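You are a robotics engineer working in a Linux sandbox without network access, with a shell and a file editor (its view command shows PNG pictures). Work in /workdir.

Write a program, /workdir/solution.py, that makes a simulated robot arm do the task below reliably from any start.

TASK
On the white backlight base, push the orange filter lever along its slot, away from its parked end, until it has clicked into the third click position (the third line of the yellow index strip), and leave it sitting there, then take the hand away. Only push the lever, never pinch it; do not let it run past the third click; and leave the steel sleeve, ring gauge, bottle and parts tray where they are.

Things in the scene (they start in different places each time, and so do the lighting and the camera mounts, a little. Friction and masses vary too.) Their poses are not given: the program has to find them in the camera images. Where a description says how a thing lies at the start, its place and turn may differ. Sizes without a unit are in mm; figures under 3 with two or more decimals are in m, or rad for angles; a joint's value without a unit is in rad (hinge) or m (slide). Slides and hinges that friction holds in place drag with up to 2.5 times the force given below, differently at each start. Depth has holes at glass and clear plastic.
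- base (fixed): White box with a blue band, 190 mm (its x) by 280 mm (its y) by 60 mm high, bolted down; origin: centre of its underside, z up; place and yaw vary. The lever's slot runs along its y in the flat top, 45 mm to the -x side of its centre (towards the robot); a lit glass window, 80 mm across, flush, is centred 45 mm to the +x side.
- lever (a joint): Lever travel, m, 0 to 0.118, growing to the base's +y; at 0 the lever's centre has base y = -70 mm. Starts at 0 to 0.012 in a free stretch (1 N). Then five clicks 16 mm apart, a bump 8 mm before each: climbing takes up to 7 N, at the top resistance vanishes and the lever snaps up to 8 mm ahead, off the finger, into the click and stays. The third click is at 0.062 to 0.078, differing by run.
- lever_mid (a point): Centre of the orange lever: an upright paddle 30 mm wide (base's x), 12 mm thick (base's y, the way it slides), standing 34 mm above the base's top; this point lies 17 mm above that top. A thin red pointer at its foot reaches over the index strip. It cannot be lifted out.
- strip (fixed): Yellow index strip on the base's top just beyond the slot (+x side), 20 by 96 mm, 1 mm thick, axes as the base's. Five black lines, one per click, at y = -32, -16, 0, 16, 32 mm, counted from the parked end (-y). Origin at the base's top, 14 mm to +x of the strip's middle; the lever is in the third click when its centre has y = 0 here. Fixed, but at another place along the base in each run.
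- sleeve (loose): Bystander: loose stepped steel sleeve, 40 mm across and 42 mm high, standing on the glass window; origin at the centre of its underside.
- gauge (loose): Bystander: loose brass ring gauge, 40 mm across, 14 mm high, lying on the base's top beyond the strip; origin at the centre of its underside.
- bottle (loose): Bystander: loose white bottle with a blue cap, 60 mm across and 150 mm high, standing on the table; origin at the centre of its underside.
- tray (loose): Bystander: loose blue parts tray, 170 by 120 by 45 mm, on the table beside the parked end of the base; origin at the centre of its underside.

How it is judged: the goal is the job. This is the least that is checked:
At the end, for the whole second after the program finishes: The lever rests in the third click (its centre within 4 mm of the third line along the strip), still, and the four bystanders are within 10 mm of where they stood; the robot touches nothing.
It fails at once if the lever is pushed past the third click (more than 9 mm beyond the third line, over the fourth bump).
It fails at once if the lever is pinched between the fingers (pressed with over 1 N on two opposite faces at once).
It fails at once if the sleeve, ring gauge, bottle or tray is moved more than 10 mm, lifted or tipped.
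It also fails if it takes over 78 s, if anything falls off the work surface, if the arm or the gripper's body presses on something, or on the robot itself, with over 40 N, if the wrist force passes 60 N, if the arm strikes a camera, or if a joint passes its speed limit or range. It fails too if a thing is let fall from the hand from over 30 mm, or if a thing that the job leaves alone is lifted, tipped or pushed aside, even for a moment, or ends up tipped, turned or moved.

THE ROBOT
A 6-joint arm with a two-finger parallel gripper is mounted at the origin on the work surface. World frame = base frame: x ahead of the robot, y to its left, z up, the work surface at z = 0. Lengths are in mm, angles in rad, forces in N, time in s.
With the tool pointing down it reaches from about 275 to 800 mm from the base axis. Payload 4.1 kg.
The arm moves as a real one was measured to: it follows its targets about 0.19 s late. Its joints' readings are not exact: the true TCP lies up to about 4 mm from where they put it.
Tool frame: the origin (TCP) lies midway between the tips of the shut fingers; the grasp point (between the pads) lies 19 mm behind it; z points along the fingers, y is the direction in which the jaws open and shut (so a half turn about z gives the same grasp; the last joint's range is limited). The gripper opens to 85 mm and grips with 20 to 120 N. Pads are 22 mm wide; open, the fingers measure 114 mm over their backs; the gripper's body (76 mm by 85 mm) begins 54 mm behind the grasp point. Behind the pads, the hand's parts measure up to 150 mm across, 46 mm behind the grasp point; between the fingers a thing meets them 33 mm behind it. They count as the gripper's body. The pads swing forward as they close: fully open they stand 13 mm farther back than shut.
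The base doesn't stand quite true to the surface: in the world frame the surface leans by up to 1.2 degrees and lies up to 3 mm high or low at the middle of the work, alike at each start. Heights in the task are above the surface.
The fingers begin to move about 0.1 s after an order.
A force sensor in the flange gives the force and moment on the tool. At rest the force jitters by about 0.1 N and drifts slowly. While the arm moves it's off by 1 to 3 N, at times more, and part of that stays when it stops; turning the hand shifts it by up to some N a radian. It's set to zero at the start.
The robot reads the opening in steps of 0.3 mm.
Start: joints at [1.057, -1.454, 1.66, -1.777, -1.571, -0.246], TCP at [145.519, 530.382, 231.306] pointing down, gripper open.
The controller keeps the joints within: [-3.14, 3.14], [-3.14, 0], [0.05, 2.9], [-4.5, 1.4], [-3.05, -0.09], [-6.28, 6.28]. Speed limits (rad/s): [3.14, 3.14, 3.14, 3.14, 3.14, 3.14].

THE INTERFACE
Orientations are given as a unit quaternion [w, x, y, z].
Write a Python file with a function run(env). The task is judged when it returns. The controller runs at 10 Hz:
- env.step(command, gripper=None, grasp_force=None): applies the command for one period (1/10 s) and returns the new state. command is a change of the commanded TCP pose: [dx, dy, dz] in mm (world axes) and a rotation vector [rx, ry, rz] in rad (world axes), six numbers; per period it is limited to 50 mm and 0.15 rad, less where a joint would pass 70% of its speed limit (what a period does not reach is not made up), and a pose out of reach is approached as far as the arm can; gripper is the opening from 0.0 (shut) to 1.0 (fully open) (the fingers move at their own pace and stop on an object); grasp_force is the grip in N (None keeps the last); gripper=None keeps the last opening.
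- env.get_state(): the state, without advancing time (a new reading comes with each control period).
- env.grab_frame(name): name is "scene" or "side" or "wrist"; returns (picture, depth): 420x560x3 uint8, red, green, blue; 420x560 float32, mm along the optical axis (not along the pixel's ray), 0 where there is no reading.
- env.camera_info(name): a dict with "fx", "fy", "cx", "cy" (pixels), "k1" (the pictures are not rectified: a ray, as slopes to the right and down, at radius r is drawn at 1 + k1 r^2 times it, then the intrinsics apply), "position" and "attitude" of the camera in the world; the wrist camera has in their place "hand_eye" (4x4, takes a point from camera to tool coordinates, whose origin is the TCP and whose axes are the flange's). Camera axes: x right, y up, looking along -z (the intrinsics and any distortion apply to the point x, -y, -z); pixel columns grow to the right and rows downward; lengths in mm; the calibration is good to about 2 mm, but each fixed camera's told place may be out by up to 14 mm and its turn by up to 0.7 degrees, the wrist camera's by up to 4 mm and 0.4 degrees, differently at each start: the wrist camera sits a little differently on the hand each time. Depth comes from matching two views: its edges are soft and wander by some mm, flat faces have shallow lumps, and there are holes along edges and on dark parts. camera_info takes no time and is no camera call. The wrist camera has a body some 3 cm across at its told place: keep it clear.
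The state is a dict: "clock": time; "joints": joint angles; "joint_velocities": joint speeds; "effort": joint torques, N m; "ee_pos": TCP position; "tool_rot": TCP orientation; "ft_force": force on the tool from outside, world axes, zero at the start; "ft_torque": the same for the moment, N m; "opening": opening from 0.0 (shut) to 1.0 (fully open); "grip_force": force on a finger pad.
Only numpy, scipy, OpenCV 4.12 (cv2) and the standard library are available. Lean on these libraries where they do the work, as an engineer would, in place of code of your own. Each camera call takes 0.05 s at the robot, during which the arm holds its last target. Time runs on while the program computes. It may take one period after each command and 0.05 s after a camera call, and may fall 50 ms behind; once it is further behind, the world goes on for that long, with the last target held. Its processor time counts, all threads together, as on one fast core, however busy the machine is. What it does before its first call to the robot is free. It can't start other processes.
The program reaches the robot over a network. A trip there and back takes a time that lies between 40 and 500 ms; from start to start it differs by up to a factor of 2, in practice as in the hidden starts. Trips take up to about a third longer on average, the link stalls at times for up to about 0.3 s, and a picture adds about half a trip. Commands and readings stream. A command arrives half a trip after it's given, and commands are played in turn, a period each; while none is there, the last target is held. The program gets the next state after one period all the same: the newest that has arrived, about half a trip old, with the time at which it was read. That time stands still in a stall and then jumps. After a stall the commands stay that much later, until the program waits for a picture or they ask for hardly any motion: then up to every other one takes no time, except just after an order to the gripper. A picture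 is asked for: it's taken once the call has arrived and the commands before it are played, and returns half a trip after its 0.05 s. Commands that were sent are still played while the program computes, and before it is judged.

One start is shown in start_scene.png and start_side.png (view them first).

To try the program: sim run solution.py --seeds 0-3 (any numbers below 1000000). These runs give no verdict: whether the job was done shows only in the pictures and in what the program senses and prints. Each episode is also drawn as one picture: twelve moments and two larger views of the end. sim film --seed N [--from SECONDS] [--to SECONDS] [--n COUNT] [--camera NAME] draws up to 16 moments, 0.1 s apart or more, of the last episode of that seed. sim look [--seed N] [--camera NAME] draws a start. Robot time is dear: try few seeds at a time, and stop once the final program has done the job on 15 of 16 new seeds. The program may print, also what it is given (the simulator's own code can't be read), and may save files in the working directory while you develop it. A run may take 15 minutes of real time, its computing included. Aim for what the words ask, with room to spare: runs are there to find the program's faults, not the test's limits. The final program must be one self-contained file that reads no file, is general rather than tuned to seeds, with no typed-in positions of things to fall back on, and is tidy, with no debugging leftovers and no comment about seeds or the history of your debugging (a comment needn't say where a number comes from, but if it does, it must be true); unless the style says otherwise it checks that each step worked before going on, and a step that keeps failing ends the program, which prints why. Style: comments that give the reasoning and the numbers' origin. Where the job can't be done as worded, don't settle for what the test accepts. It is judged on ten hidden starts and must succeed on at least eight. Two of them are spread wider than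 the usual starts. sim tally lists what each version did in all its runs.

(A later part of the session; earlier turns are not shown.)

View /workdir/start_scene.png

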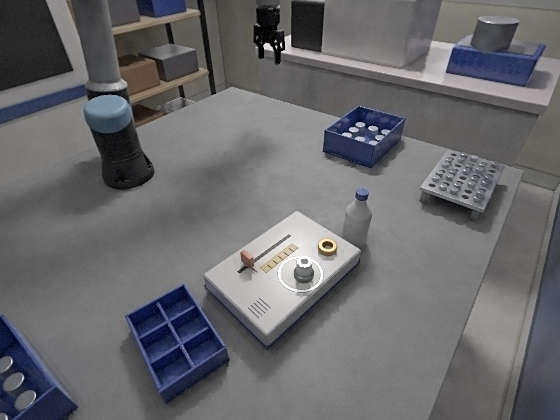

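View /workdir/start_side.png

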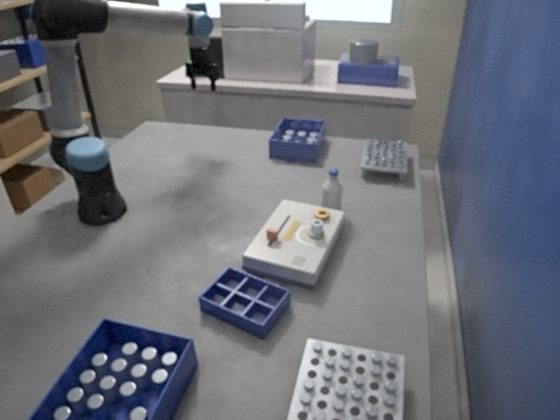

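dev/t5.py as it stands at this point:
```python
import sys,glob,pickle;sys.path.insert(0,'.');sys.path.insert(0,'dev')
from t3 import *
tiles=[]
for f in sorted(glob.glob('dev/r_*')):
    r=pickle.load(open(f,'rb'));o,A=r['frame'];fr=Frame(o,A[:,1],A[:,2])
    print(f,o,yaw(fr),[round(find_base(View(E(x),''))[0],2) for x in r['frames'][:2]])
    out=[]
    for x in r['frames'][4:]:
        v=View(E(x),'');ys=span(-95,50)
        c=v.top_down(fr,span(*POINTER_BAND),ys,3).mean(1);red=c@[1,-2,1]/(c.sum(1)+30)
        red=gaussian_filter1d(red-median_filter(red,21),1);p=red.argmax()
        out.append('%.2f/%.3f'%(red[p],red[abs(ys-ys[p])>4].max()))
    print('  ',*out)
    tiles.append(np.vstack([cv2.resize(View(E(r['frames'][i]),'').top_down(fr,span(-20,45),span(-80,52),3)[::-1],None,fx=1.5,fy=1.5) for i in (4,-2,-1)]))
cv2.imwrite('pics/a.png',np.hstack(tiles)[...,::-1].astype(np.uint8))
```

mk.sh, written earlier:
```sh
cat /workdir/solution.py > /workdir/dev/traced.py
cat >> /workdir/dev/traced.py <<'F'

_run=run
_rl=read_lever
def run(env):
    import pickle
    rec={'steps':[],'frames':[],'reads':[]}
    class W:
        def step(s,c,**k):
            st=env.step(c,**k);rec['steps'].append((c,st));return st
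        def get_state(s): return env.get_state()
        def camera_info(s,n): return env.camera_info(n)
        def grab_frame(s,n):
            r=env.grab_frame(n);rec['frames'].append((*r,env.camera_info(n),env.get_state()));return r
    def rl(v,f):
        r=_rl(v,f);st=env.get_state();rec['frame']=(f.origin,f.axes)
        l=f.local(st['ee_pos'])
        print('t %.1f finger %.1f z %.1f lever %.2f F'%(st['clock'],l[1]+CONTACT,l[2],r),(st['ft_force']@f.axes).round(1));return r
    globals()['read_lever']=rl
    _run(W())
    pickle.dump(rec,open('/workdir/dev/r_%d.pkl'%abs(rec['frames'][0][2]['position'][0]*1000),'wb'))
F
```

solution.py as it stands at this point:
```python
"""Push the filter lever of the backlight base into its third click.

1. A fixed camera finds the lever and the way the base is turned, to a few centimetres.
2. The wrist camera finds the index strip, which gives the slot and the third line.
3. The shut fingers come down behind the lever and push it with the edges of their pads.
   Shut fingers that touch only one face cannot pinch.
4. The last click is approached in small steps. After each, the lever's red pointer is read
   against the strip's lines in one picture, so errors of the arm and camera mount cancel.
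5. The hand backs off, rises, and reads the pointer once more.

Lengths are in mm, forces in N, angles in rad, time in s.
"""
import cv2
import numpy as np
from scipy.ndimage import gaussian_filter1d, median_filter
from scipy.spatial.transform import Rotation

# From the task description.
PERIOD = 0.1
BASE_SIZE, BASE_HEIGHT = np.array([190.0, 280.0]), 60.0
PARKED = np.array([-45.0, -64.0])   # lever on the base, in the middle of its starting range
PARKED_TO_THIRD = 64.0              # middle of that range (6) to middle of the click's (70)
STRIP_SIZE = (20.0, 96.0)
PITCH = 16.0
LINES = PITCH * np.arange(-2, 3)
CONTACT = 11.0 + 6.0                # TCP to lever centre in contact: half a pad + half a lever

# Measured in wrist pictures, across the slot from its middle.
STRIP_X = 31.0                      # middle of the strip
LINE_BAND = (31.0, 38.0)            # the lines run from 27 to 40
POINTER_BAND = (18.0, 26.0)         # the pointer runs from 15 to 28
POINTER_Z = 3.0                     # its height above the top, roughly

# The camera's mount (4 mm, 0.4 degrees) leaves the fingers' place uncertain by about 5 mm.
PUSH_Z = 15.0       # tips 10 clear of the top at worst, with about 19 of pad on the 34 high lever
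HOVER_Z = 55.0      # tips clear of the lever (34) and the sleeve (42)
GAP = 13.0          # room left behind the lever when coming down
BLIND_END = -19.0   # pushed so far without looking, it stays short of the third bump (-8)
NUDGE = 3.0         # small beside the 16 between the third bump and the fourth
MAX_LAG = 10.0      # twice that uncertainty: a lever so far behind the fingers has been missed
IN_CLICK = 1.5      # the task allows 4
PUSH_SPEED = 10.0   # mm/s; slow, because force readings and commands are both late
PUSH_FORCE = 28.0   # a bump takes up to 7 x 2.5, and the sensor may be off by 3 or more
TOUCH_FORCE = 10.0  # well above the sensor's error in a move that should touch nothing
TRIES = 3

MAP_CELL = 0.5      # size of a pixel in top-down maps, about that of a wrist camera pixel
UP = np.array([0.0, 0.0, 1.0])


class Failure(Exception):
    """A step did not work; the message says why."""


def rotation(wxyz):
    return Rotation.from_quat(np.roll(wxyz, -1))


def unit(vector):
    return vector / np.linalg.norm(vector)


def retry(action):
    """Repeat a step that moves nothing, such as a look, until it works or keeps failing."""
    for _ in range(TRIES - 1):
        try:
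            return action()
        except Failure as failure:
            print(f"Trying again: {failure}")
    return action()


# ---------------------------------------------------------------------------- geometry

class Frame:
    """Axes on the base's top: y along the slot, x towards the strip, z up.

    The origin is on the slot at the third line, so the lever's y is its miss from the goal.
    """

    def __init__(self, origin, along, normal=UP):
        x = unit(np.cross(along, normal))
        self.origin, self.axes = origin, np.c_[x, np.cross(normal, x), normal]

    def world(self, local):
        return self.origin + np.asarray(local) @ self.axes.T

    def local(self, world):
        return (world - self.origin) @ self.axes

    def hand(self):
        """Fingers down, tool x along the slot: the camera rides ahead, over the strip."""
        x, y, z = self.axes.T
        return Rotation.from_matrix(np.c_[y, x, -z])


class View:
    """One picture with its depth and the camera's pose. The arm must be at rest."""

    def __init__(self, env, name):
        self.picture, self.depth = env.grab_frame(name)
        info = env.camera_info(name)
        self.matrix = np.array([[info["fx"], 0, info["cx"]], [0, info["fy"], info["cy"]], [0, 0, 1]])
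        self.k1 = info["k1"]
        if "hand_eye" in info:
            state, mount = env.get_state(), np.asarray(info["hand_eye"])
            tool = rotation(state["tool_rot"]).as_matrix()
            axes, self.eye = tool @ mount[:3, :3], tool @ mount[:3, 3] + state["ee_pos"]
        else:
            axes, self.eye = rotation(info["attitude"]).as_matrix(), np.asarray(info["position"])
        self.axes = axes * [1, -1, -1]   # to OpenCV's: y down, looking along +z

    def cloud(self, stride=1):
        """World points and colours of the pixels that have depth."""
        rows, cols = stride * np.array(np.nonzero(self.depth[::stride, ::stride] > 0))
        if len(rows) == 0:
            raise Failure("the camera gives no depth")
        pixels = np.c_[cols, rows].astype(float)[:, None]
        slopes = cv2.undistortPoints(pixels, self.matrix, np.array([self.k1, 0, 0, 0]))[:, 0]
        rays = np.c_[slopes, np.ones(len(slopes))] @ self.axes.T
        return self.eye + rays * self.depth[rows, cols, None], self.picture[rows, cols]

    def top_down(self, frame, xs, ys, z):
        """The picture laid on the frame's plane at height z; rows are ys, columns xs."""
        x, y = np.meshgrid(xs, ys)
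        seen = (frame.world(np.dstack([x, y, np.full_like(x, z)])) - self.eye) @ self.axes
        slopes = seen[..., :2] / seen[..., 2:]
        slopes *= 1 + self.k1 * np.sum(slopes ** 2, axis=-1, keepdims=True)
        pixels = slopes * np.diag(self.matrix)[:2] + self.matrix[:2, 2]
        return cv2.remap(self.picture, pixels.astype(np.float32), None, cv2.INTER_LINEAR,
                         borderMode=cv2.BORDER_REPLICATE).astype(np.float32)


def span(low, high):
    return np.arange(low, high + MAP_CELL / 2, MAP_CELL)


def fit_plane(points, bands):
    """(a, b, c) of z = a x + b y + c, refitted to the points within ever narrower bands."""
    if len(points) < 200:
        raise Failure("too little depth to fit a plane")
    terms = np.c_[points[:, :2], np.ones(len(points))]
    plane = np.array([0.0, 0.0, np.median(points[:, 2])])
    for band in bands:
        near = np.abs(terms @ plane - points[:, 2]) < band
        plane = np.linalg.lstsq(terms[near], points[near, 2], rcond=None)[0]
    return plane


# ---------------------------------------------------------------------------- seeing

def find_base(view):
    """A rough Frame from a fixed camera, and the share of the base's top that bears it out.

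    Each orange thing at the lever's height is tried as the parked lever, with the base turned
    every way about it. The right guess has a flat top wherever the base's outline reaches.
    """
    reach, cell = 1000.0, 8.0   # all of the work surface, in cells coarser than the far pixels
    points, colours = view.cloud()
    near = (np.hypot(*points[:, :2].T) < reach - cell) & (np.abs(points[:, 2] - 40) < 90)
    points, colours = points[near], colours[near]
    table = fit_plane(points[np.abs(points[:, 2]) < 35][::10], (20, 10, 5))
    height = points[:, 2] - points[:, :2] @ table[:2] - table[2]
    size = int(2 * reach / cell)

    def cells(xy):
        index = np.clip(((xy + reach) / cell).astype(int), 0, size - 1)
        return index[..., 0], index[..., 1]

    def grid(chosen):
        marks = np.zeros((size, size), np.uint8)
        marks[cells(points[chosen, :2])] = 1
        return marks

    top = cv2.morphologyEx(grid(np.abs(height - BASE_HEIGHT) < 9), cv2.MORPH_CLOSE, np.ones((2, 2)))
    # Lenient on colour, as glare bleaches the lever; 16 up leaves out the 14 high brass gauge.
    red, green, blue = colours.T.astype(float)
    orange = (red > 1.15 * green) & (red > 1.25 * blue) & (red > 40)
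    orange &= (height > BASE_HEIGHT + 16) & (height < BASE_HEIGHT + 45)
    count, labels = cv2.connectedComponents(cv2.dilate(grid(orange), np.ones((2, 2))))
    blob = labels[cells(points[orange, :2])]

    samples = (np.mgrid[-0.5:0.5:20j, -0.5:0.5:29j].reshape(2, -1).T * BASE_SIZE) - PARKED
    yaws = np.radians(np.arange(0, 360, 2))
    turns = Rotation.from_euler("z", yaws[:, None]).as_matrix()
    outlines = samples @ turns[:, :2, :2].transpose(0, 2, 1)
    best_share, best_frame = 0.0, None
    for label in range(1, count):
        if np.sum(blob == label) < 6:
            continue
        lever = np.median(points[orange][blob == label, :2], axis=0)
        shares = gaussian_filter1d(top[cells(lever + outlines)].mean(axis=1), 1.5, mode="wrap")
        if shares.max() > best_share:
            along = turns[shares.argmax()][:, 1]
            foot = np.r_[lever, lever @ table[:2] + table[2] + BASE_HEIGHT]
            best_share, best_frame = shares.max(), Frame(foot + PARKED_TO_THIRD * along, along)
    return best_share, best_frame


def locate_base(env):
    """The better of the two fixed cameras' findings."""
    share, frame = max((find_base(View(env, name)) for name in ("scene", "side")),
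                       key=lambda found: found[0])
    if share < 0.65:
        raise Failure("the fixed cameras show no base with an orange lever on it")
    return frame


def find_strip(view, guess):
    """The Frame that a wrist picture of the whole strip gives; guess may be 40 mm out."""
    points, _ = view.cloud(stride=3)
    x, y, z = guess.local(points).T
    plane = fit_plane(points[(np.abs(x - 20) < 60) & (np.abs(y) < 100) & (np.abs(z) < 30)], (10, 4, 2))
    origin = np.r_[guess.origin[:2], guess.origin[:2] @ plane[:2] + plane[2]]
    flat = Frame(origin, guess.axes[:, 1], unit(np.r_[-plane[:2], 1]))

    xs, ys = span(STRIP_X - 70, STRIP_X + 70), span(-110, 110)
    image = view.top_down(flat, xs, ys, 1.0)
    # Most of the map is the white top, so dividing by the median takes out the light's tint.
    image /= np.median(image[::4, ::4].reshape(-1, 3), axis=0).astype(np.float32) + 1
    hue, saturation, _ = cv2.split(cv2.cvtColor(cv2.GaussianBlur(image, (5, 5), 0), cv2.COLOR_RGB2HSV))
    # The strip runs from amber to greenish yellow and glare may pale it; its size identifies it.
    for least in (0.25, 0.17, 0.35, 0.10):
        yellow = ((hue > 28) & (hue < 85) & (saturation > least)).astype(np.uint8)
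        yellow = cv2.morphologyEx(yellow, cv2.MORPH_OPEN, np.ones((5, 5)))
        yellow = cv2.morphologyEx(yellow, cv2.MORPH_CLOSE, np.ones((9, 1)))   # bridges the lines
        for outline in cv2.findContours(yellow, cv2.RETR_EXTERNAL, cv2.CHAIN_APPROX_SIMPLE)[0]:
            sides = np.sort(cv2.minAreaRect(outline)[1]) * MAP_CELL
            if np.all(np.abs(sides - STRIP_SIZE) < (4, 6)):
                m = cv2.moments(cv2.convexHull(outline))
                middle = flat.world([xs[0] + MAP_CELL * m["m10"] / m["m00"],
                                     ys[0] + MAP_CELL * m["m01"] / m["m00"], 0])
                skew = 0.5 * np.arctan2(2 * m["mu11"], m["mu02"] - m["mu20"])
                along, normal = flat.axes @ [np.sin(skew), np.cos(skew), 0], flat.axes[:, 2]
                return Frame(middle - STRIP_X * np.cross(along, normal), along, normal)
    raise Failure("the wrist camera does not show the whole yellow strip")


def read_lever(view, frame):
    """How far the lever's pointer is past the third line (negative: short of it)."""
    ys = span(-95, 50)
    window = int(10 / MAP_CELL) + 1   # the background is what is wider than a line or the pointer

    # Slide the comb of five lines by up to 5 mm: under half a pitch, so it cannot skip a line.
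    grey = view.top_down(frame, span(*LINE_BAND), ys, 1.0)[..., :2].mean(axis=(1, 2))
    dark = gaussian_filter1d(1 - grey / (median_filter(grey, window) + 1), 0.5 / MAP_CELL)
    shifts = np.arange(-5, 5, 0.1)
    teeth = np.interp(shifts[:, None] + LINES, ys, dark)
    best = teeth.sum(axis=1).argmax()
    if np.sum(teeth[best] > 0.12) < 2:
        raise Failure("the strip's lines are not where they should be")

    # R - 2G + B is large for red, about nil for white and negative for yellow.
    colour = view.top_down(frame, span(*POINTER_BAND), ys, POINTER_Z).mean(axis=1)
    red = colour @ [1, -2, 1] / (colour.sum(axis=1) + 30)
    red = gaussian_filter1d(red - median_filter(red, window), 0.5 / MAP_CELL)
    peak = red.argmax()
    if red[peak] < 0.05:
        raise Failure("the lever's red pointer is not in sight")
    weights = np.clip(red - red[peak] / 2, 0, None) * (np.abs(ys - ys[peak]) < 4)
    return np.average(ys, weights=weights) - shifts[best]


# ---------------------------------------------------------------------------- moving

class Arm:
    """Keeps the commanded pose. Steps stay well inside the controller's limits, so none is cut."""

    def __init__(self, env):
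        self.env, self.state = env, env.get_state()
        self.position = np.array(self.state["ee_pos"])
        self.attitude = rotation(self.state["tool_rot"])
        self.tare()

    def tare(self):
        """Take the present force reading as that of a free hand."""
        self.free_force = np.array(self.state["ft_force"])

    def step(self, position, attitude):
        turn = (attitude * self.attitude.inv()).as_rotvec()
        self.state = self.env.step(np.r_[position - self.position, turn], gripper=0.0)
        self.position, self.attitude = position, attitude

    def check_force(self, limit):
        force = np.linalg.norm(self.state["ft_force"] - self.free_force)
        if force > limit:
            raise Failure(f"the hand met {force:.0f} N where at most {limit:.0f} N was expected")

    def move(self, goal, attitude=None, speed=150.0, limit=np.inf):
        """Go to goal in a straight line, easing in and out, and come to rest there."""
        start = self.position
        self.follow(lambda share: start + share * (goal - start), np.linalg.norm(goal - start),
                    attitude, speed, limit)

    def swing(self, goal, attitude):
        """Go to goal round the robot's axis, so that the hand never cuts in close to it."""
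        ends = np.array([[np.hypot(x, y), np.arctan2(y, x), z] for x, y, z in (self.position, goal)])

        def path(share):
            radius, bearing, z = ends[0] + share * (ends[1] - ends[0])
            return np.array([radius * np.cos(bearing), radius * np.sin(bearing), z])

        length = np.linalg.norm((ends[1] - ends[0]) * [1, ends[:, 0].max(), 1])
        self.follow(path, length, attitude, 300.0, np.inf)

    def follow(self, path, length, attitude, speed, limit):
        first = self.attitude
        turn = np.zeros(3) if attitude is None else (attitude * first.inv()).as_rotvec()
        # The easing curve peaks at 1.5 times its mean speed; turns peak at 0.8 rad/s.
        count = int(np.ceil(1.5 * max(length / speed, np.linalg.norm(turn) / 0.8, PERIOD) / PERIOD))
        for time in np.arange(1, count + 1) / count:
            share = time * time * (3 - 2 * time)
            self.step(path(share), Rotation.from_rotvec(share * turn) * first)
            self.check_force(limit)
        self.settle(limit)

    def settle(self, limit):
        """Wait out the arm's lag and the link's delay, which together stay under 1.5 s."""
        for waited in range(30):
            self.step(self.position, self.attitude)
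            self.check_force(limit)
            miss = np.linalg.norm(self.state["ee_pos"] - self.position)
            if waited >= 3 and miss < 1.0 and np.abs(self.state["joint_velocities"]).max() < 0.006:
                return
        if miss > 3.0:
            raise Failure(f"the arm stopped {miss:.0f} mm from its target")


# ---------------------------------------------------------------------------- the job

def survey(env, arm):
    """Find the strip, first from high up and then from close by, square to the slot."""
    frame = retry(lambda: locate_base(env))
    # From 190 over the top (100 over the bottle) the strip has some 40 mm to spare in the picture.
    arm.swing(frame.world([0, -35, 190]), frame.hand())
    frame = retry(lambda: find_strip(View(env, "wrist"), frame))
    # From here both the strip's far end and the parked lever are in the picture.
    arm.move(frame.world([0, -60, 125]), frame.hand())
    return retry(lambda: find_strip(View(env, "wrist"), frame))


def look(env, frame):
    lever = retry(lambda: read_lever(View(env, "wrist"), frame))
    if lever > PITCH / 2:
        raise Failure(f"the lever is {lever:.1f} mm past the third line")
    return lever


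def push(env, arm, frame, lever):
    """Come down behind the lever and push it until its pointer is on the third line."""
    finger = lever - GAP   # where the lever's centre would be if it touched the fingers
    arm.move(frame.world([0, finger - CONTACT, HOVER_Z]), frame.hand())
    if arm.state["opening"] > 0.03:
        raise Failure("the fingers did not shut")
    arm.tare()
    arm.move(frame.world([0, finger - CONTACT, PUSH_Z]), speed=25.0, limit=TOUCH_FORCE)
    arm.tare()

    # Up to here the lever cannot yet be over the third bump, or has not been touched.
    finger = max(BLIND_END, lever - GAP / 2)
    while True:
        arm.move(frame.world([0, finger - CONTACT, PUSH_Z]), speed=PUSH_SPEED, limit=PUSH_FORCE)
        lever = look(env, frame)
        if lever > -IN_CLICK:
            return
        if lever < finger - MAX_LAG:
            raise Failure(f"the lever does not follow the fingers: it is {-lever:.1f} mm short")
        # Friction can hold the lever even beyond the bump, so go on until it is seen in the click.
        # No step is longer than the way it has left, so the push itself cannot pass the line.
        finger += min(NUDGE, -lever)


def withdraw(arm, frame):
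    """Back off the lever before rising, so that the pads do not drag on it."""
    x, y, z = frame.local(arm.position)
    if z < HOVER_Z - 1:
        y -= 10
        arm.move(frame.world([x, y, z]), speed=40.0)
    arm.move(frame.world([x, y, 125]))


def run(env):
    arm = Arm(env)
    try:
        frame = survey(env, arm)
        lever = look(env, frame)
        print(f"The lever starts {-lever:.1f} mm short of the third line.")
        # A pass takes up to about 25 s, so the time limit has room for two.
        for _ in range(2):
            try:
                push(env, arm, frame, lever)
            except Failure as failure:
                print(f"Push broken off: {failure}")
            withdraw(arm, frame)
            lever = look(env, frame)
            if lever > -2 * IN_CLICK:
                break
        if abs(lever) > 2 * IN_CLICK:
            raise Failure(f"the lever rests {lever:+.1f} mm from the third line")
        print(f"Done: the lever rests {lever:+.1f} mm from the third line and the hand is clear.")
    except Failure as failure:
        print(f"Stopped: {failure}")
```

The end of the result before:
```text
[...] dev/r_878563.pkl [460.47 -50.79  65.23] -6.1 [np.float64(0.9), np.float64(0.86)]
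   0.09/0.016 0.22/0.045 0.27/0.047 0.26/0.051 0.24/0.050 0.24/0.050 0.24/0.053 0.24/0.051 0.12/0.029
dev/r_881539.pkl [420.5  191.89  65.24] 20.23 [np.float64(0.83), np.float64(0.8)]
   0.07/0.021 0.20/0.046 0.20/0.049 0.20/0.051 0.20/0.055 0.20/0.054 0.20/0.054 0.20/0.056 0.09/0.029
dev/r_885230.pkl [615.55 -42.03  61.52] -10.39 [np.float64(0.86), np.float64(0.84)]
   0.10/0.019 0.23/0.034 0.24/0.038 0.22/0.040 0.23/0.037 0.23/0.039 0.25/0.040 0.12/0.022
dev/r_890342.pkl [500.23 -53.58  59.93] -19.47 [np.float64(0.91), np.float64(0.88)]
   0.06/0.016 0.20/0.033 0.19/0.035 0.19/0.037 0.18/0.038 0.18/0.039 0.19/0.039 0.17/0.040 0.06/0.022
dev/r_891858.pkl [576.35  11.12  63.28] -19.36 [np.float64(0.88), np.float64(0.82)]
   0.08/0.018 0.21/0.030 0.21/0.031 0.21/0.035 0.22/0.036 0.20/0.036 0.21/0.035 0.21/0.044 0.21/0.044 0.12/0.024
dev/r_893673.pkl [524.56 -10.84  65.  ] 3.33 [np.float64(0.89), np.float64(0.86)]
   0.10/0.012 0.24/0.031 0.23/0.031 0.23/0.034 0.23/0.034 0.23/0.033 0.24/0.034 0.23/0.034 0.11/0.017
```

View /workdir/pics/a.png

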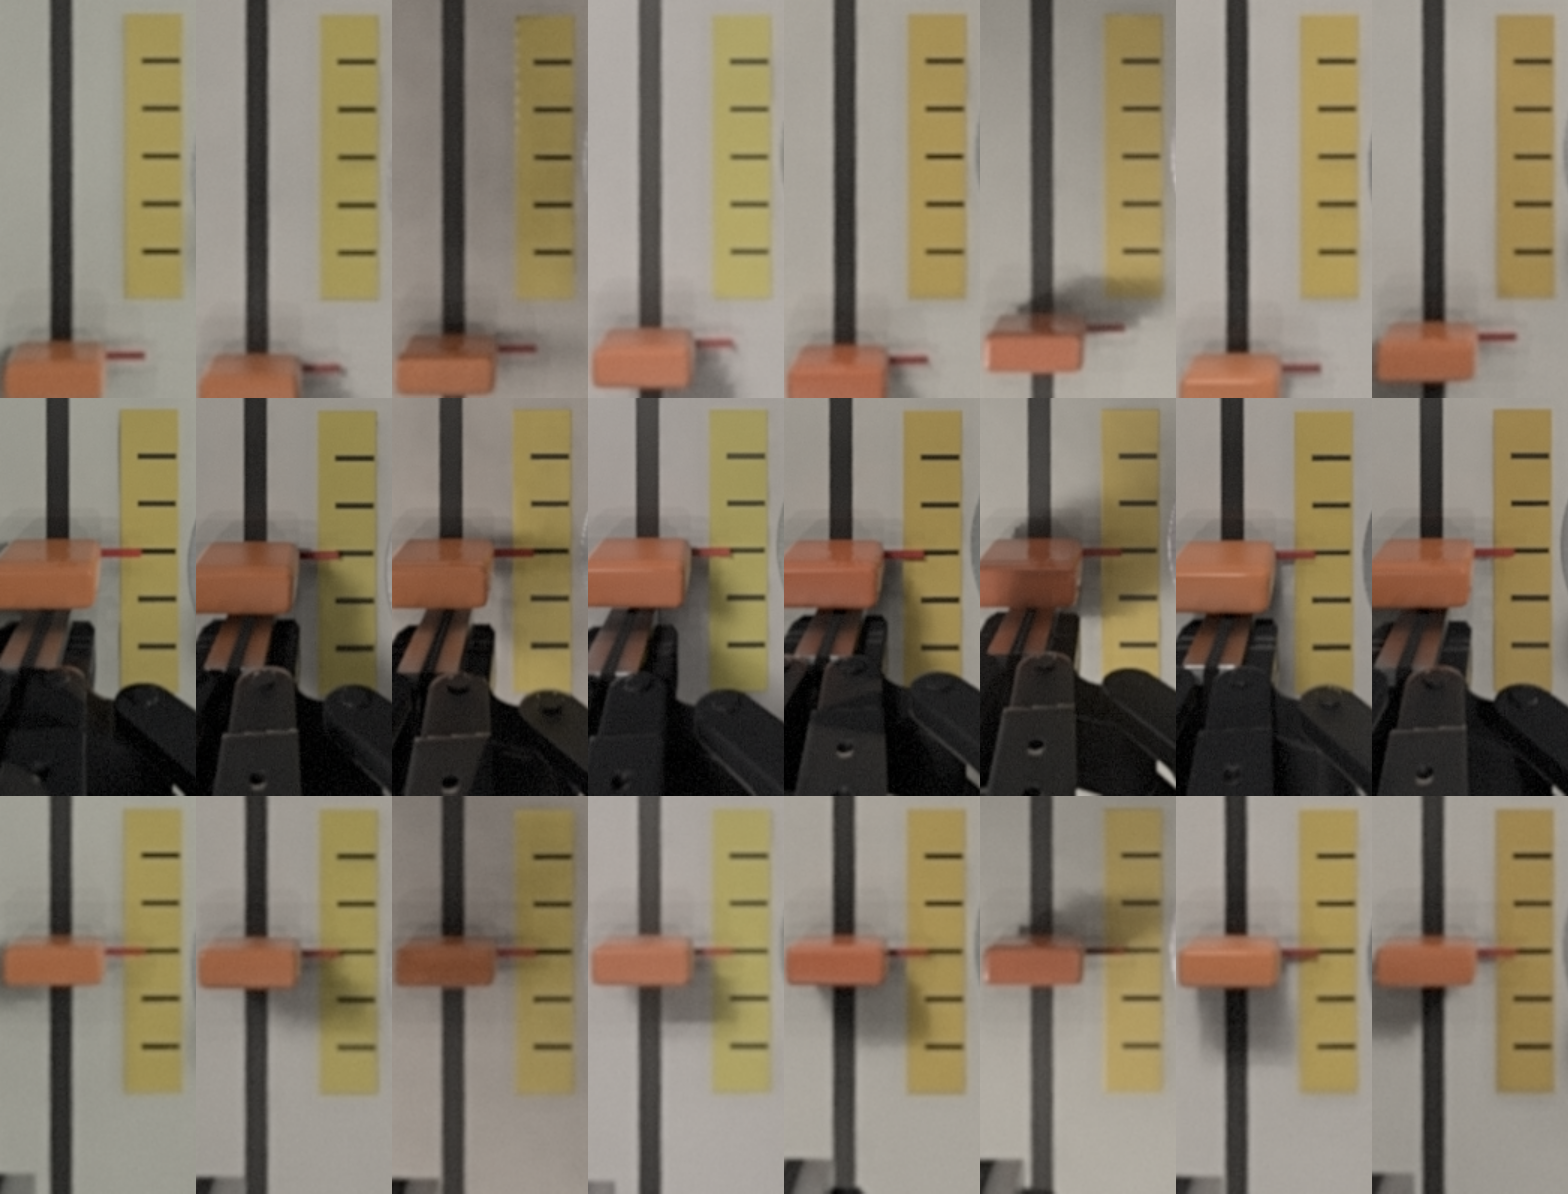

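```bash
cd /workdir; python3 - <<'E'
s=open('solution.py').read()
def rep(a,b):
    global s
    assert s.count(a)==1,a
    s=s.replace(a,b)
rep("""negative for yellow.
""","""negative for yellow. Dividing by
    # brightness evens out shadows; the 100 keeps the noise on the black fingers from counting.
""")
rep("(colour.sum(axis=1) + 30)","(colour.sum(axis=1) + 100)")
rep("""    peak = red.argmax()
    if red[peak] < 0.05:
""","""    peak = red.argmax()
    near = np.abs(ys - ys[peak]) < 4
    if red[peak] < max(0.03, 1.5 * red[~near].max()):
""")
rep("0, None) * (np.abs(ys - ys[peak]) < 4)","0, None) * near")
rep("""    # From here both the strip's far end and the parked lever are in the picture.
    arm.move(frame.world([0, -60, 125]), frame.hand())
""","""    # From here the strip's far end is still in the picture, with about 20 mm to spare.
    arm.move(frame.world([0, -60, CLEAR_Z]), frame.hand())
""")
rep("""GAP = 13.0 ""","""CLEAR_Z = 125.0     # tips higher than everything, the bottle (90 over the top) included
GAP = 13.0 """)
rep("arm.move(frame.world([0, finger - CONTACT, HOVER_Z]), frame.hand())","arm.move(frame.world([0, finger - CONTACT, HOVER_Z]))")
rep("""    # Up to here the lever cannot yet be over the third bump, or has not been touched.
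""","""    # The first stroke is blind: it ends short of the third bump, or else short of the lever.
""")
i=s.index("def withdraw")
s=s[:i]+'''def withdraw(arm, frame):
    """Back off the lever before rising, so that the pads do not drag on it."""
    x, y, z = frame.local(arm.position)
    if z < HOVER_Z - 1:
        arm.move(frame.world([x, y - 10, z]), speed=40.0)
        arm.move(frame.world([x, y - 10, HOVER_Z]))


def set_lever(env, arm, frame):
    """Push and check, with a second pass if need be; returns where the lever rests."""
    # The thin pointer's red washes out from higher up, so it is read from the hovering height.
    arm.move(frame.world([0, -PARKED_TO_THIRD - GAP - CONTACT, HOVER_Z]), frame.hand())
    lever = look(env, frame)
    print(f"The lever starts {-lever:.1f} mm short of the third line.")
    for _ in range(2):   # a pass takes about 25 s, so the time limit has room for two
        try:
            push(env, arm, frame, lever)
        except Failure as failure:
            print(f"Push broken off: {failure}")
        withdraw(arm, frame)
        lever = look(env, frame)
        if lever > -AT_REST:
            break
    if abs(lever) > AT_REST:
        raise Failure(f"the lever rests {lever:+.1f} mm from the third line")
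    return lever


def run(env):
    arm = Arm(env)
    try:
        frame = survey(env, arm)
        try:
            lever = set_lever(env, arm, frame)
        finally:
            arm.move(frame.world([*frame.local(arm.position)[:2], CLEAR_Z]))
        print(f"Done: the lever rests {lever:+.1f} mm from the third line and the hand is clear.")
    except Failure as failure:
        print(f"Stopped: {failure}")
'''
rep("IN_CLICK = 1.5      # the task allows 4\n","IN_CLICK = 1.5      # pushing stops this near the line; the reading is good to about 0.5\nAT_REST = 2.5       # accepted once the fingers have let go; the task allows 4\n")
rep("5. The hand backs off, rises, and reads the pointer once more.","5. The hand backs off, reads the pointer once more, and rises clear.")
open('solution.py','w').write(s)
E
sed -i 's/c.sum(1)+30/c.sum(1)+100/' dev/t5.py
python3 dev/t5.py | grep -v pkl; mkdir dev/old; mv dev/r_* dev/old; sh dev/mk.sh; sim run dev/traced.py --seeds 8-9 | grep -v drawn;  python3 dev/t5.py
```

```text
   0.08/0.018 0.20/0.041 0.20/0.042 0.21/0.043 0.21/0.044 0.20/0.044 0.20/0.042 0.21/0.045 0.10/0.023
   0.06/0.018 0.17/0.028 0.16/0.029 0.16/0.030 0.16/0.036 0.16/0.036 0.16/0.036 0.16/0.037 0.16/0.038 0.09/0.027
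   0.07/0.013 0.16/0.039 0.19/0.040 0.19/0.044 0.18/0.043 0.18/0.043 0.17/0.045 0.17/0.044 0.09/0.024
   0.06/0.018 0.16/0.040 0.16/0.043 0.17/0.044 0.16/0.047 0.16/0.047 0.16/0.047 0.17/0.048 0.08/0.025
   0.08/0.017 0.18/0.029 0.19/0.033 0.17/0.034 0.18/0.032 0.18/0.033 0.19/0.035 0.09/0.019
   0.05/0.014 0.15/0.028 0.14/0.030 0.14/0.032 0.13/0.033 0.13/0.034 0.14/0.033 0.12/0.034 0.04/0.019
   0.06/0.015 0.17/0.026 0.17/0.027 0.17/0.030 0.17/0.031 0.16/0.031 0.17/0.030 0.16/0.038 0.17/0.038 0.10/0.021
   0.08/0.010 0.19/0.026 0.18/0.027 0.18/0.029 0.18/0.029 0.18/0.028 0.19/0.029 0.18/0.029 0.09/0.014
seed 8: ran (32.85 s, 0.05 s of it while the program computed)
  peaks (forces smoothed over 0.04 s; joint_speed as a share of its limit): {'wrist_N': 7.9, 'joint_speed': 0.24}
  printed:
    t 8.0 finger -77.0 z 55.0 lever -66.36 F [ 1.7 -0.4  0.7]
    The lever starts 66.4 mm short of the third line.
    t 21.1 finger -19.0 z 15.0 lever -21.80 F [ 0.7 -1.7 -0.4]
    t 22.2 finger -16.0 z 15.0 lever -16.03 F [ 1.2 -1.6  0.2]
    t 23.4 finger -13.1 z 15.0 lever -15.87 F [ 1.1 -2.1  0.1]
    t 24.5 finger -10.7 z 15.1 lever -13.60 F [ 1.4 -7.7 -1.3]
    t 25.7 finger -7.4 z 15.0 lever -10.22 F [ 1.1 -5.4 -0.4]
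    t 26.8 finger -4.2 z 15.0 lever -6.93 F [ 1.  -2.5  0.6]
    t 27.9 finger -1.0 z 15.0 lever 0.15 F [ 2.  -1.2 -0.2]
    t 30.0 finger -11.0 z 55.0 lever 0.03 F [ 1.5 -0.8 -0.6]
    Done: the lever rests +0.0 mm from the third line and the hand is clear.
seed 9: ran (36.11 s, 0.07 s of it while the program computed)
  peaks (forces smoothed over 0.04 s; joint_speed as a share of its limit): {'wrist_N': 8.65, 'joint_speed': 0.22}
  printed:
    t 8.9 finger -77.0 z 55.0 lever -76.64 F [-0.1  1.2  0.1]
    The lever starts 76.6 mm short of the third line.
    t 23.8 finger -19.0 z 15.0 lever -15.91 F [-0.3  0.4 -0.2]
    t 25.0 finger -16.0 z 15.0 lever -15.94 F [ 0.1  0.1 -0.1]
    t 26.3 finger -13.8 z 15.1 lever -15.64 F [ 1.6 -7.5 -3.6]
    t 27.5 finger -10.5 z 15.1 lever -11.81 F [ 0.6 -4.9 -1.8]
    t 28.6 finger -7.3 z 15.0 lever -8.50 F [ 0.  -2.2 -0.8]
    t 29.8 finger -4.0 z 15.0 lever -5.19 F [-0.1  0.1  0. ]
    t 30.9 finger -1.0 z 15.0 lever 0.18 F [-0.   0.1  0. ]
    t 33.4 finger -11.0 z 55.0 lever 0.02 F [-0.1  0.2 -1. ]
    Done: the lever rests +0.0 mm from the third line and the hand is clear.
2 run
dev/r_877828.pkl [556.28 -56.91  63.8 ] 12.25 [np.float64(0.86), np.float64(0.82)]
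   0.08/0.001 0.12/0.020 0.12/0.020 0.11/0.023 0.11/0.023 0.11/0.023 0.11/0.024 0.12/0.024 0.10/0.018
dev/r_913183.pkl [515.49  81.02  65.01] 12.56 [np.float64(0.85), np.float64(0.8)]
   0.13/0.002 0.17/0.054 0.19/0.053 0.18/0.054 0.17/0.053 0.16/0.053 0.17/0.054 0.18/0.054 0.15/0.044
```

```bash
cd /workdir; sed -n 14,52p solution.py; sed -n '/^def survey/,/^def withdraw/p' solution.py; sim run solution.py --seeds 1000-1007 | grep -v "printed:"
```

```text
import numpy as np
from scipy.ndimage import gaussian_filter1d, median_filter
from scipy.spatial.transform import Rotation

# From the task description.
PERIOD = 0.1
BASE_SIZE, BASE_HEIGHT = np.array([190.0, 280.0]), 60.0
PARKED = np.array([-45.0, -64.0])   # lever on the base, in the middle of its starting range
PARKED_TO_THIRD = 64.0              # middle of that range (6) to middle of the click's (70)
STRIP_SIZE = (20.0, 96.0)
PITCH = 16.0
LINES = PITCH * np.arange(-2, 3)
CONTACT = 11.0 + 6.0                # TCP to lever centre in contact: half a pad + half a lever

# Measured in wrist pictures, across the slot from its middle.
STRIP_X = 31.0                      # middle of the strip
LINE_BAND = (31.0, 38.0)            # the lines run from 27 to 40
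POINTER_BAND = (18.0, 26.0)         # the pointer runs from 15 to 28
POINTER_Z = 3.0                     # its height above the top, roughly

# The camera's mount (4 mm, 0.4 degrees) leaves the fingers' place uncertain by about 5 mm.
PUSH_Z = 15.0       # tips 10 clear of the top at worst, with about 19 of pad on the 34 high lever
HOVER_Z = 55.0      # tips clear of the lever (34) and the sleeve (42)
CLEAR_Z = 125.0     # tips higher than everything, the bottle (90 over the top) included
GAP = 13.0          # room left behind the lever when coming down
BLIND_END = -19.0   # pushed so far without looking, it stays short of the third bump (-8)
NUDGE = 3.0         # small beside the 16 between the third bump and the fourth
MAX_LAG = 10.0      # twice that uncertainty: a lever so far behind the fingers has been missed
IN_CLICK = 1.5      # pushing stops this near the line; the reading is good to about 0.5
AT_REST = 2.5       # accepted once the fingers have let go; the task allows 4
PUSH_SPEED = 10.0   # mm/s; slow, because force readings and commands are both late
PUSH_FORCE = 28.0   # a bump takes up to 7 x 2.5, and the sensor may be off by 3 or more
TOUCH_FORCE = 10.0  # well above the sensor's error in a move that should touch nothing
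TRIES = 3

MAP_CELL = 0.5      # size of a pixel in top-down maps, about that of a wrist camera pixel
UP = np.array([0.0, 0.0, 1.0])


def survey(env, arm):
    """Find the strip, first from high up and then from close by, square to the slot."""
    frame = retry(lambda: locate_base(env))
    # From 190 over the top (100 over the bottle) the strip has some 40 mm to spare in the picture.
    arm.swing(frame.world([0, -35, 190]), frame.hand())
    frame = retry(lambda: find_strip(View(env, "wrist"), frame))
    # From here the strip's far end is still in the picture, with about 20 mm to spare.
    arm.move(frame.world([0, -60, CLEAR_Z]), frame.hand())
    return retry(lambda: find_strip(View(env, "wrist"), frame))


def look(env, frame):
    lever = retry(lambda: read_lever(View(env, "wrist"), frame))
    if lever > PITCH / 2:
        raise Failure(f"the lever is {lever:.1f} mm past the third line")
    return lever


def push(env, arm, frame, lever):
    """Come down behind the lever and push it until its pointer is on the third line."""
    finger = lever - GAP   # where the lever's centre would be if it touched the fingers
    arm.move(frame.world([0, finger - CONTACT, HOVER_Z]))
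    if arm.state["opening"] > 0.03:
        raise Failure("the fingers did not shut")
    arm.tare()
    arm.move(frame.world([0, finger - CONTACT, PUSH_Z]), speed=25.0, limit=TOUCH_FORCE)
    arm.tare()

    # The first stroke is blind: it ends short of the third bump, or else short of the lever.
    finger = max(BLIND_END, lever - GAP / 2)
    while True:
        arm.move(frame.world([0, finger - CONTACT, PUSH_Z]), speed=PUSH_SPEED, limit=PUSH_FORCE)
        lever = look(env, frame)
        if lever > -IN_CLICK:
            return
        if lever < finger - MAX_LAG:
            raise Failure(f"the lever does not follow the fingers: it is {-lever:.1f} mm short")
        # Friction can hold the lever even beyond the bump, so go on until it is seen in the click.
        # No step is longer than the way it has left, so the push itself cannot pass the line.
        finger += min(NUDGE, -lever)


def withdraw(arm, frame):
seed 1000: ran (31.21 s, 0.12 s of it while the program computed)
  peaks (forces smoothed over 0.04 s; joint_speed as a share of its limit): {'wrist_N': 8.15, 'joint_speed': 0.16}
    The lever starts 58.3 mm short of the third line.
    Done: the lever rests +0.2 mm from the third line and the hand is clear.
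seed 1001: ran (33.57 s, 0.12 s of it while the program computed)
  peaks (forces smoothed over 0.04 s; joint_speed as a share of its limit): {'wrist_N': 9.41, 'joint_speed': 0.23}
    The lever starts 63.4 mm short of the third line.
    Done: the lever rests -0.2 mm from the third line and the hand is clear.
seed 1002: ran (32.78 s, 0.12 s of it while the program computed)
  peaks (forces smoothed over 0.04 s; joint_speed as a share of its limit): {'wrist_N': 8.39, 'joint_speed': 0.19}
    The lever starts 61.1 mm short of the third line.
    Done: the lever rests +0.0 mm from the third line and the hand is clear.
seed 1003: ran (33.24 s, 0.11 s of it while the program computed)
  peaks (forces smoothed over 0.04 s; joint_speed as a share of its limit): {'wrist_N': 8.86, 'joint_speed': 0.21}
    The lever starts 62.1 mm short of the third line.
    Done: the lever rests +0.0 mm from the third line and the hand is clear.
seed 1004: ran (35.48 s)
  peaks (forces smoothed over 0.04 s; joint_speed as a share of its limit): {'wrist_N': 8.51, 'joint_speed': 0.18}
    The lever starts 72.2 mm short of the third line.
    Done: the lever rests +0.1 mm from the third line and the hand is clear.
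seed 1005: ran (32.99 s, 0.1 s of it while the program computed)
  peaks (forces smoothed over 0.04 s; joint_speed as a share of its limit): {'wrist_N': 8.76, 'joint_speed': 0.2}
    The lever starts 69.4 mm short of the third line.
    Done: the lever rests +0.1 mm from the third line and the hand is clear.
seed 1006: ran (31.56 s, 0.1 s of it while the program computed)
  peaks (forces smoothed over 0.04 s; joint_speed as a share of its limit): {'wrist_N': 8.66, 'joint_speed': 0.18}
    The lever starts 59.3 mm short of the third line.
    Done: the lever rests +0.0 mm from the third line and the hand is clear.
seed 1007: ran (30.88 s)
  peaks (forces smoothed over 0.04 s; joint_speed as a share of its limit): {'wrist_N': 8.82, 'joint_speed': 0.17}
    The lever starts 72.5 mm short of the third line.
    Done: the lever rests +0.1 mm from the third line and the hand is clear.
seed 1000 drawn, picture: /workdir/pics/film_26_1000.png
seed 1001 drawn, picture: /workdir/pics/film_26_1001.png
seed 1002 drawn, picture: /workdir/pics/film_26_1002.png
seed 1003 drawn, picture: /workdir/pics/film_26_1003.png
seed 1004 drawn, picture: /workdir/pics/film_26_1004.png
seed 1005 drawn, picture: /workdir/pics/film_26_1005.png
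seed 1006 drawn, picture: /workdir/pics/film_26_1006.png
seed 1007 drawn, picture: /workdir/pics/film_26_1007.png
8 run
```

```bash
cd /workdir; sim run solution.py --seeds 1008-1015 | grep -v -e "printed:" -e drawn; sim tally; python3 - <<'E'
import cv2,glob,numpy as np
fs=sorted(glob.glob('pics/film_*_10??.png'),key=lambda f:f[-8:]);print(len(fs))
ims=[cv2.imread(f) for f in fs]
t=[cv2.resize(i[675:,:600],(400,300),interpolation=cv2.INTER_AREA) for i in ims]
cv2.imwrite('pics/a.png',np.vstack([np.hstack(t[k:k+4]) for k in range(0,16,4)]))
t=[cv2.resize(np.hstack([i[50:215,60:260],i[500:665,960:1160]]),None,fx=1.2,fy=1.2) for i in ims]
cv2.imwrite('pics/b.png',np.vstack([np.hstack(t[k:k+4]) for k in range(0,16,4)]))
E
```

View /workdir/pics/a.png

View /workdir/pics/b.png

```text
seed 1008: ran (34.39 s, 0.12 s of it while the program computed)
  peaks (forces smoothed over 0.04 s; joint_speed as a share of its limit): {'wrist_N': 8.88, 'joint_speed': 0.25}
    The lever starts 72.1 mm short of the third line.
    Done: the lever rests +0.3 mm from the third line and the hand is clear.
seed 1009: ran (34.17 s, 0.11 s of it while the program computed)
  peaks (forces smoothed over 0.04 s; joint_speed as a share of its limit): {'wrist_N': 8.2, 'joint_speed': 0.18}
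    The lever starts 71.2 mm short of the third line.
    Done: the lever rests -0.0 mm from the third line and the hand is clear.
seed 1010: ran (35.38 s, 0.11 s of it while the program computed)
  peaks (forces smoothed over 0.04 s; joint_speed as a share of its limit): {'wrist_N': 9.83, 'joint_speed': 0.24}
    The lever starts 72.7 mm short of the third line.
    Done: the lever rests -0.1 mm from the third line and the hand is clear.
seed 1011: ran (32.91 s, 0.12 s of it while the program computed)
  peaks (forces smoothed over 0.04 s; joint_speed as a share of its limit): {'wrist_N': 8.08, 'joint_speed': 0.17}
    The lever starts 56.6 mm short of the third line.
    Done: the lever rests +0.3 mm from the third line and the hand is clear.
seed 1012: ran (33.11 s)
  peaks (forces smoothed over 0.04 s; joint_speed as a share of its limit): {'wrist_N': 8.76, 'joint_speed': 0.24}
    The lever starts 60.8 mm short of the third line.
    Done: the lever rests +0.3 mm from the third line and the hand is clear.
seed 1013: ran (32.13 s)
  peaks (forces smoothed over 0.04 s; joint_speed as a share of its limit): {'wrist_N': 7.78, 'joint_speed': 0.2}
    The lever starts 57.0 mm short of the third line.
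    Done: the lever rests +0.0 mm from the third line and the hand is clear.
seed 1014: ran (32.42 s, 0.05 s of it while the program computed)
  peaks (forces smoothed over 0.04 s; joint_speed as a share of its limit): {'wrist_N': 9.13, 'joint_speed': 0.24}
    The lever starts 58.9 mm short of the third line.
    Done: the lever rests +0.2 mm from the third line and the hand is clear.
seed 1015: ran (30.86 s, 0.05 s of it while the program computed)
  peaks (forces smoothed over 0.04 s; joint_speed as a share of its limit): {'wrist_N': 8.41, 'joint_speed': 0.17}
    The lever starts 60.7 mm short of the third line.
    Done: the lever rests -0.2 mm from the third line and the hand is clear.
8 run
version 1, dev/probe0.py: 4 runs, on seeds 0-3; peak wrist force 0 N, highest fall 0 mm, largest shift of a thing to be left alone 0 mm
version 2, dev/probe1.py: 4 runs, on seeds 0-3; peak wrist force 1 N, highest fall 0 mm, largest shift of a thing to be left alone 0 mm
version 3, dev/traced.py: 2 runs, on seeds 0-1; peak wrist force 9 N, highest fall 0 mm, largest shift of a thing to be left alone 0 mm
version 4, dev/traced.py: 6 runs, on seeds 2-7; peak wrist force 9 N, highest fall 0 mm, largest shift of a thing to be left alone 0 mm
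version 5, dev/traced.py: 2 runs, on seeds 8-9; peak wrist force 9 N, highest fall 0 mm, largest shift of a thing to be left alone 0 mm
version 6, solution.py as it stands: 16 runs, on seeds 1000-1015; peak wrist force 10 N, highest fall 0 mm, largest shift of a thing to be left alone 0 mm
16
```

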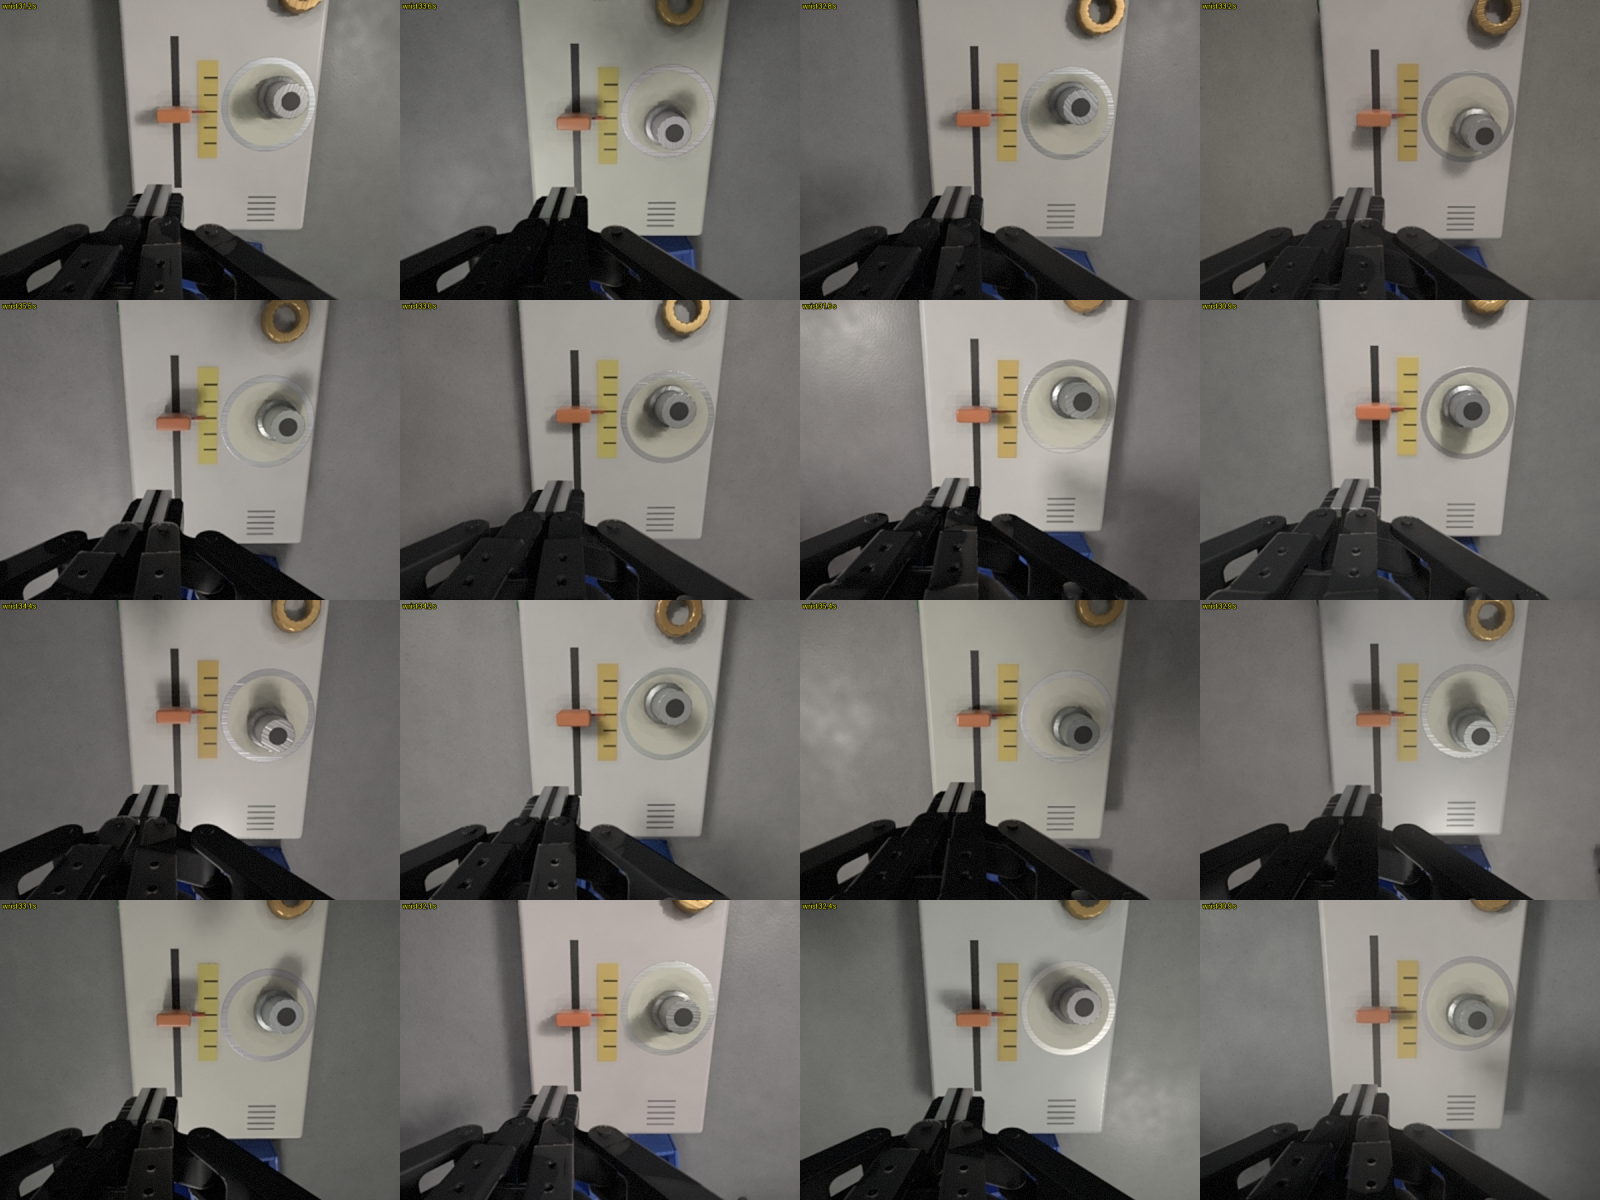

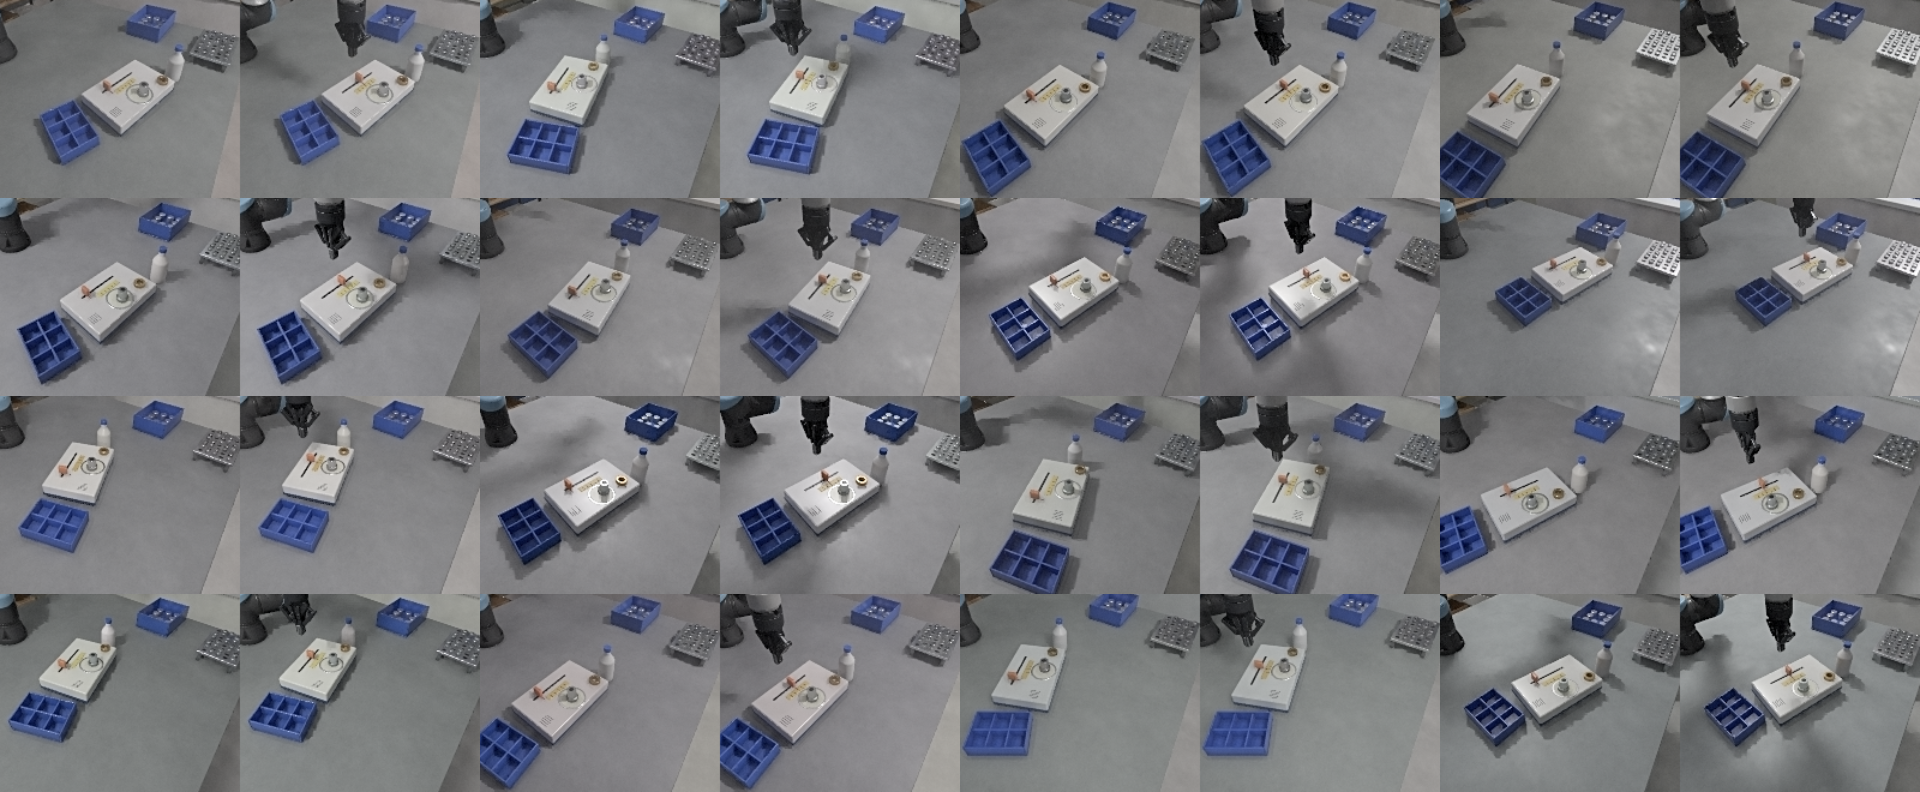

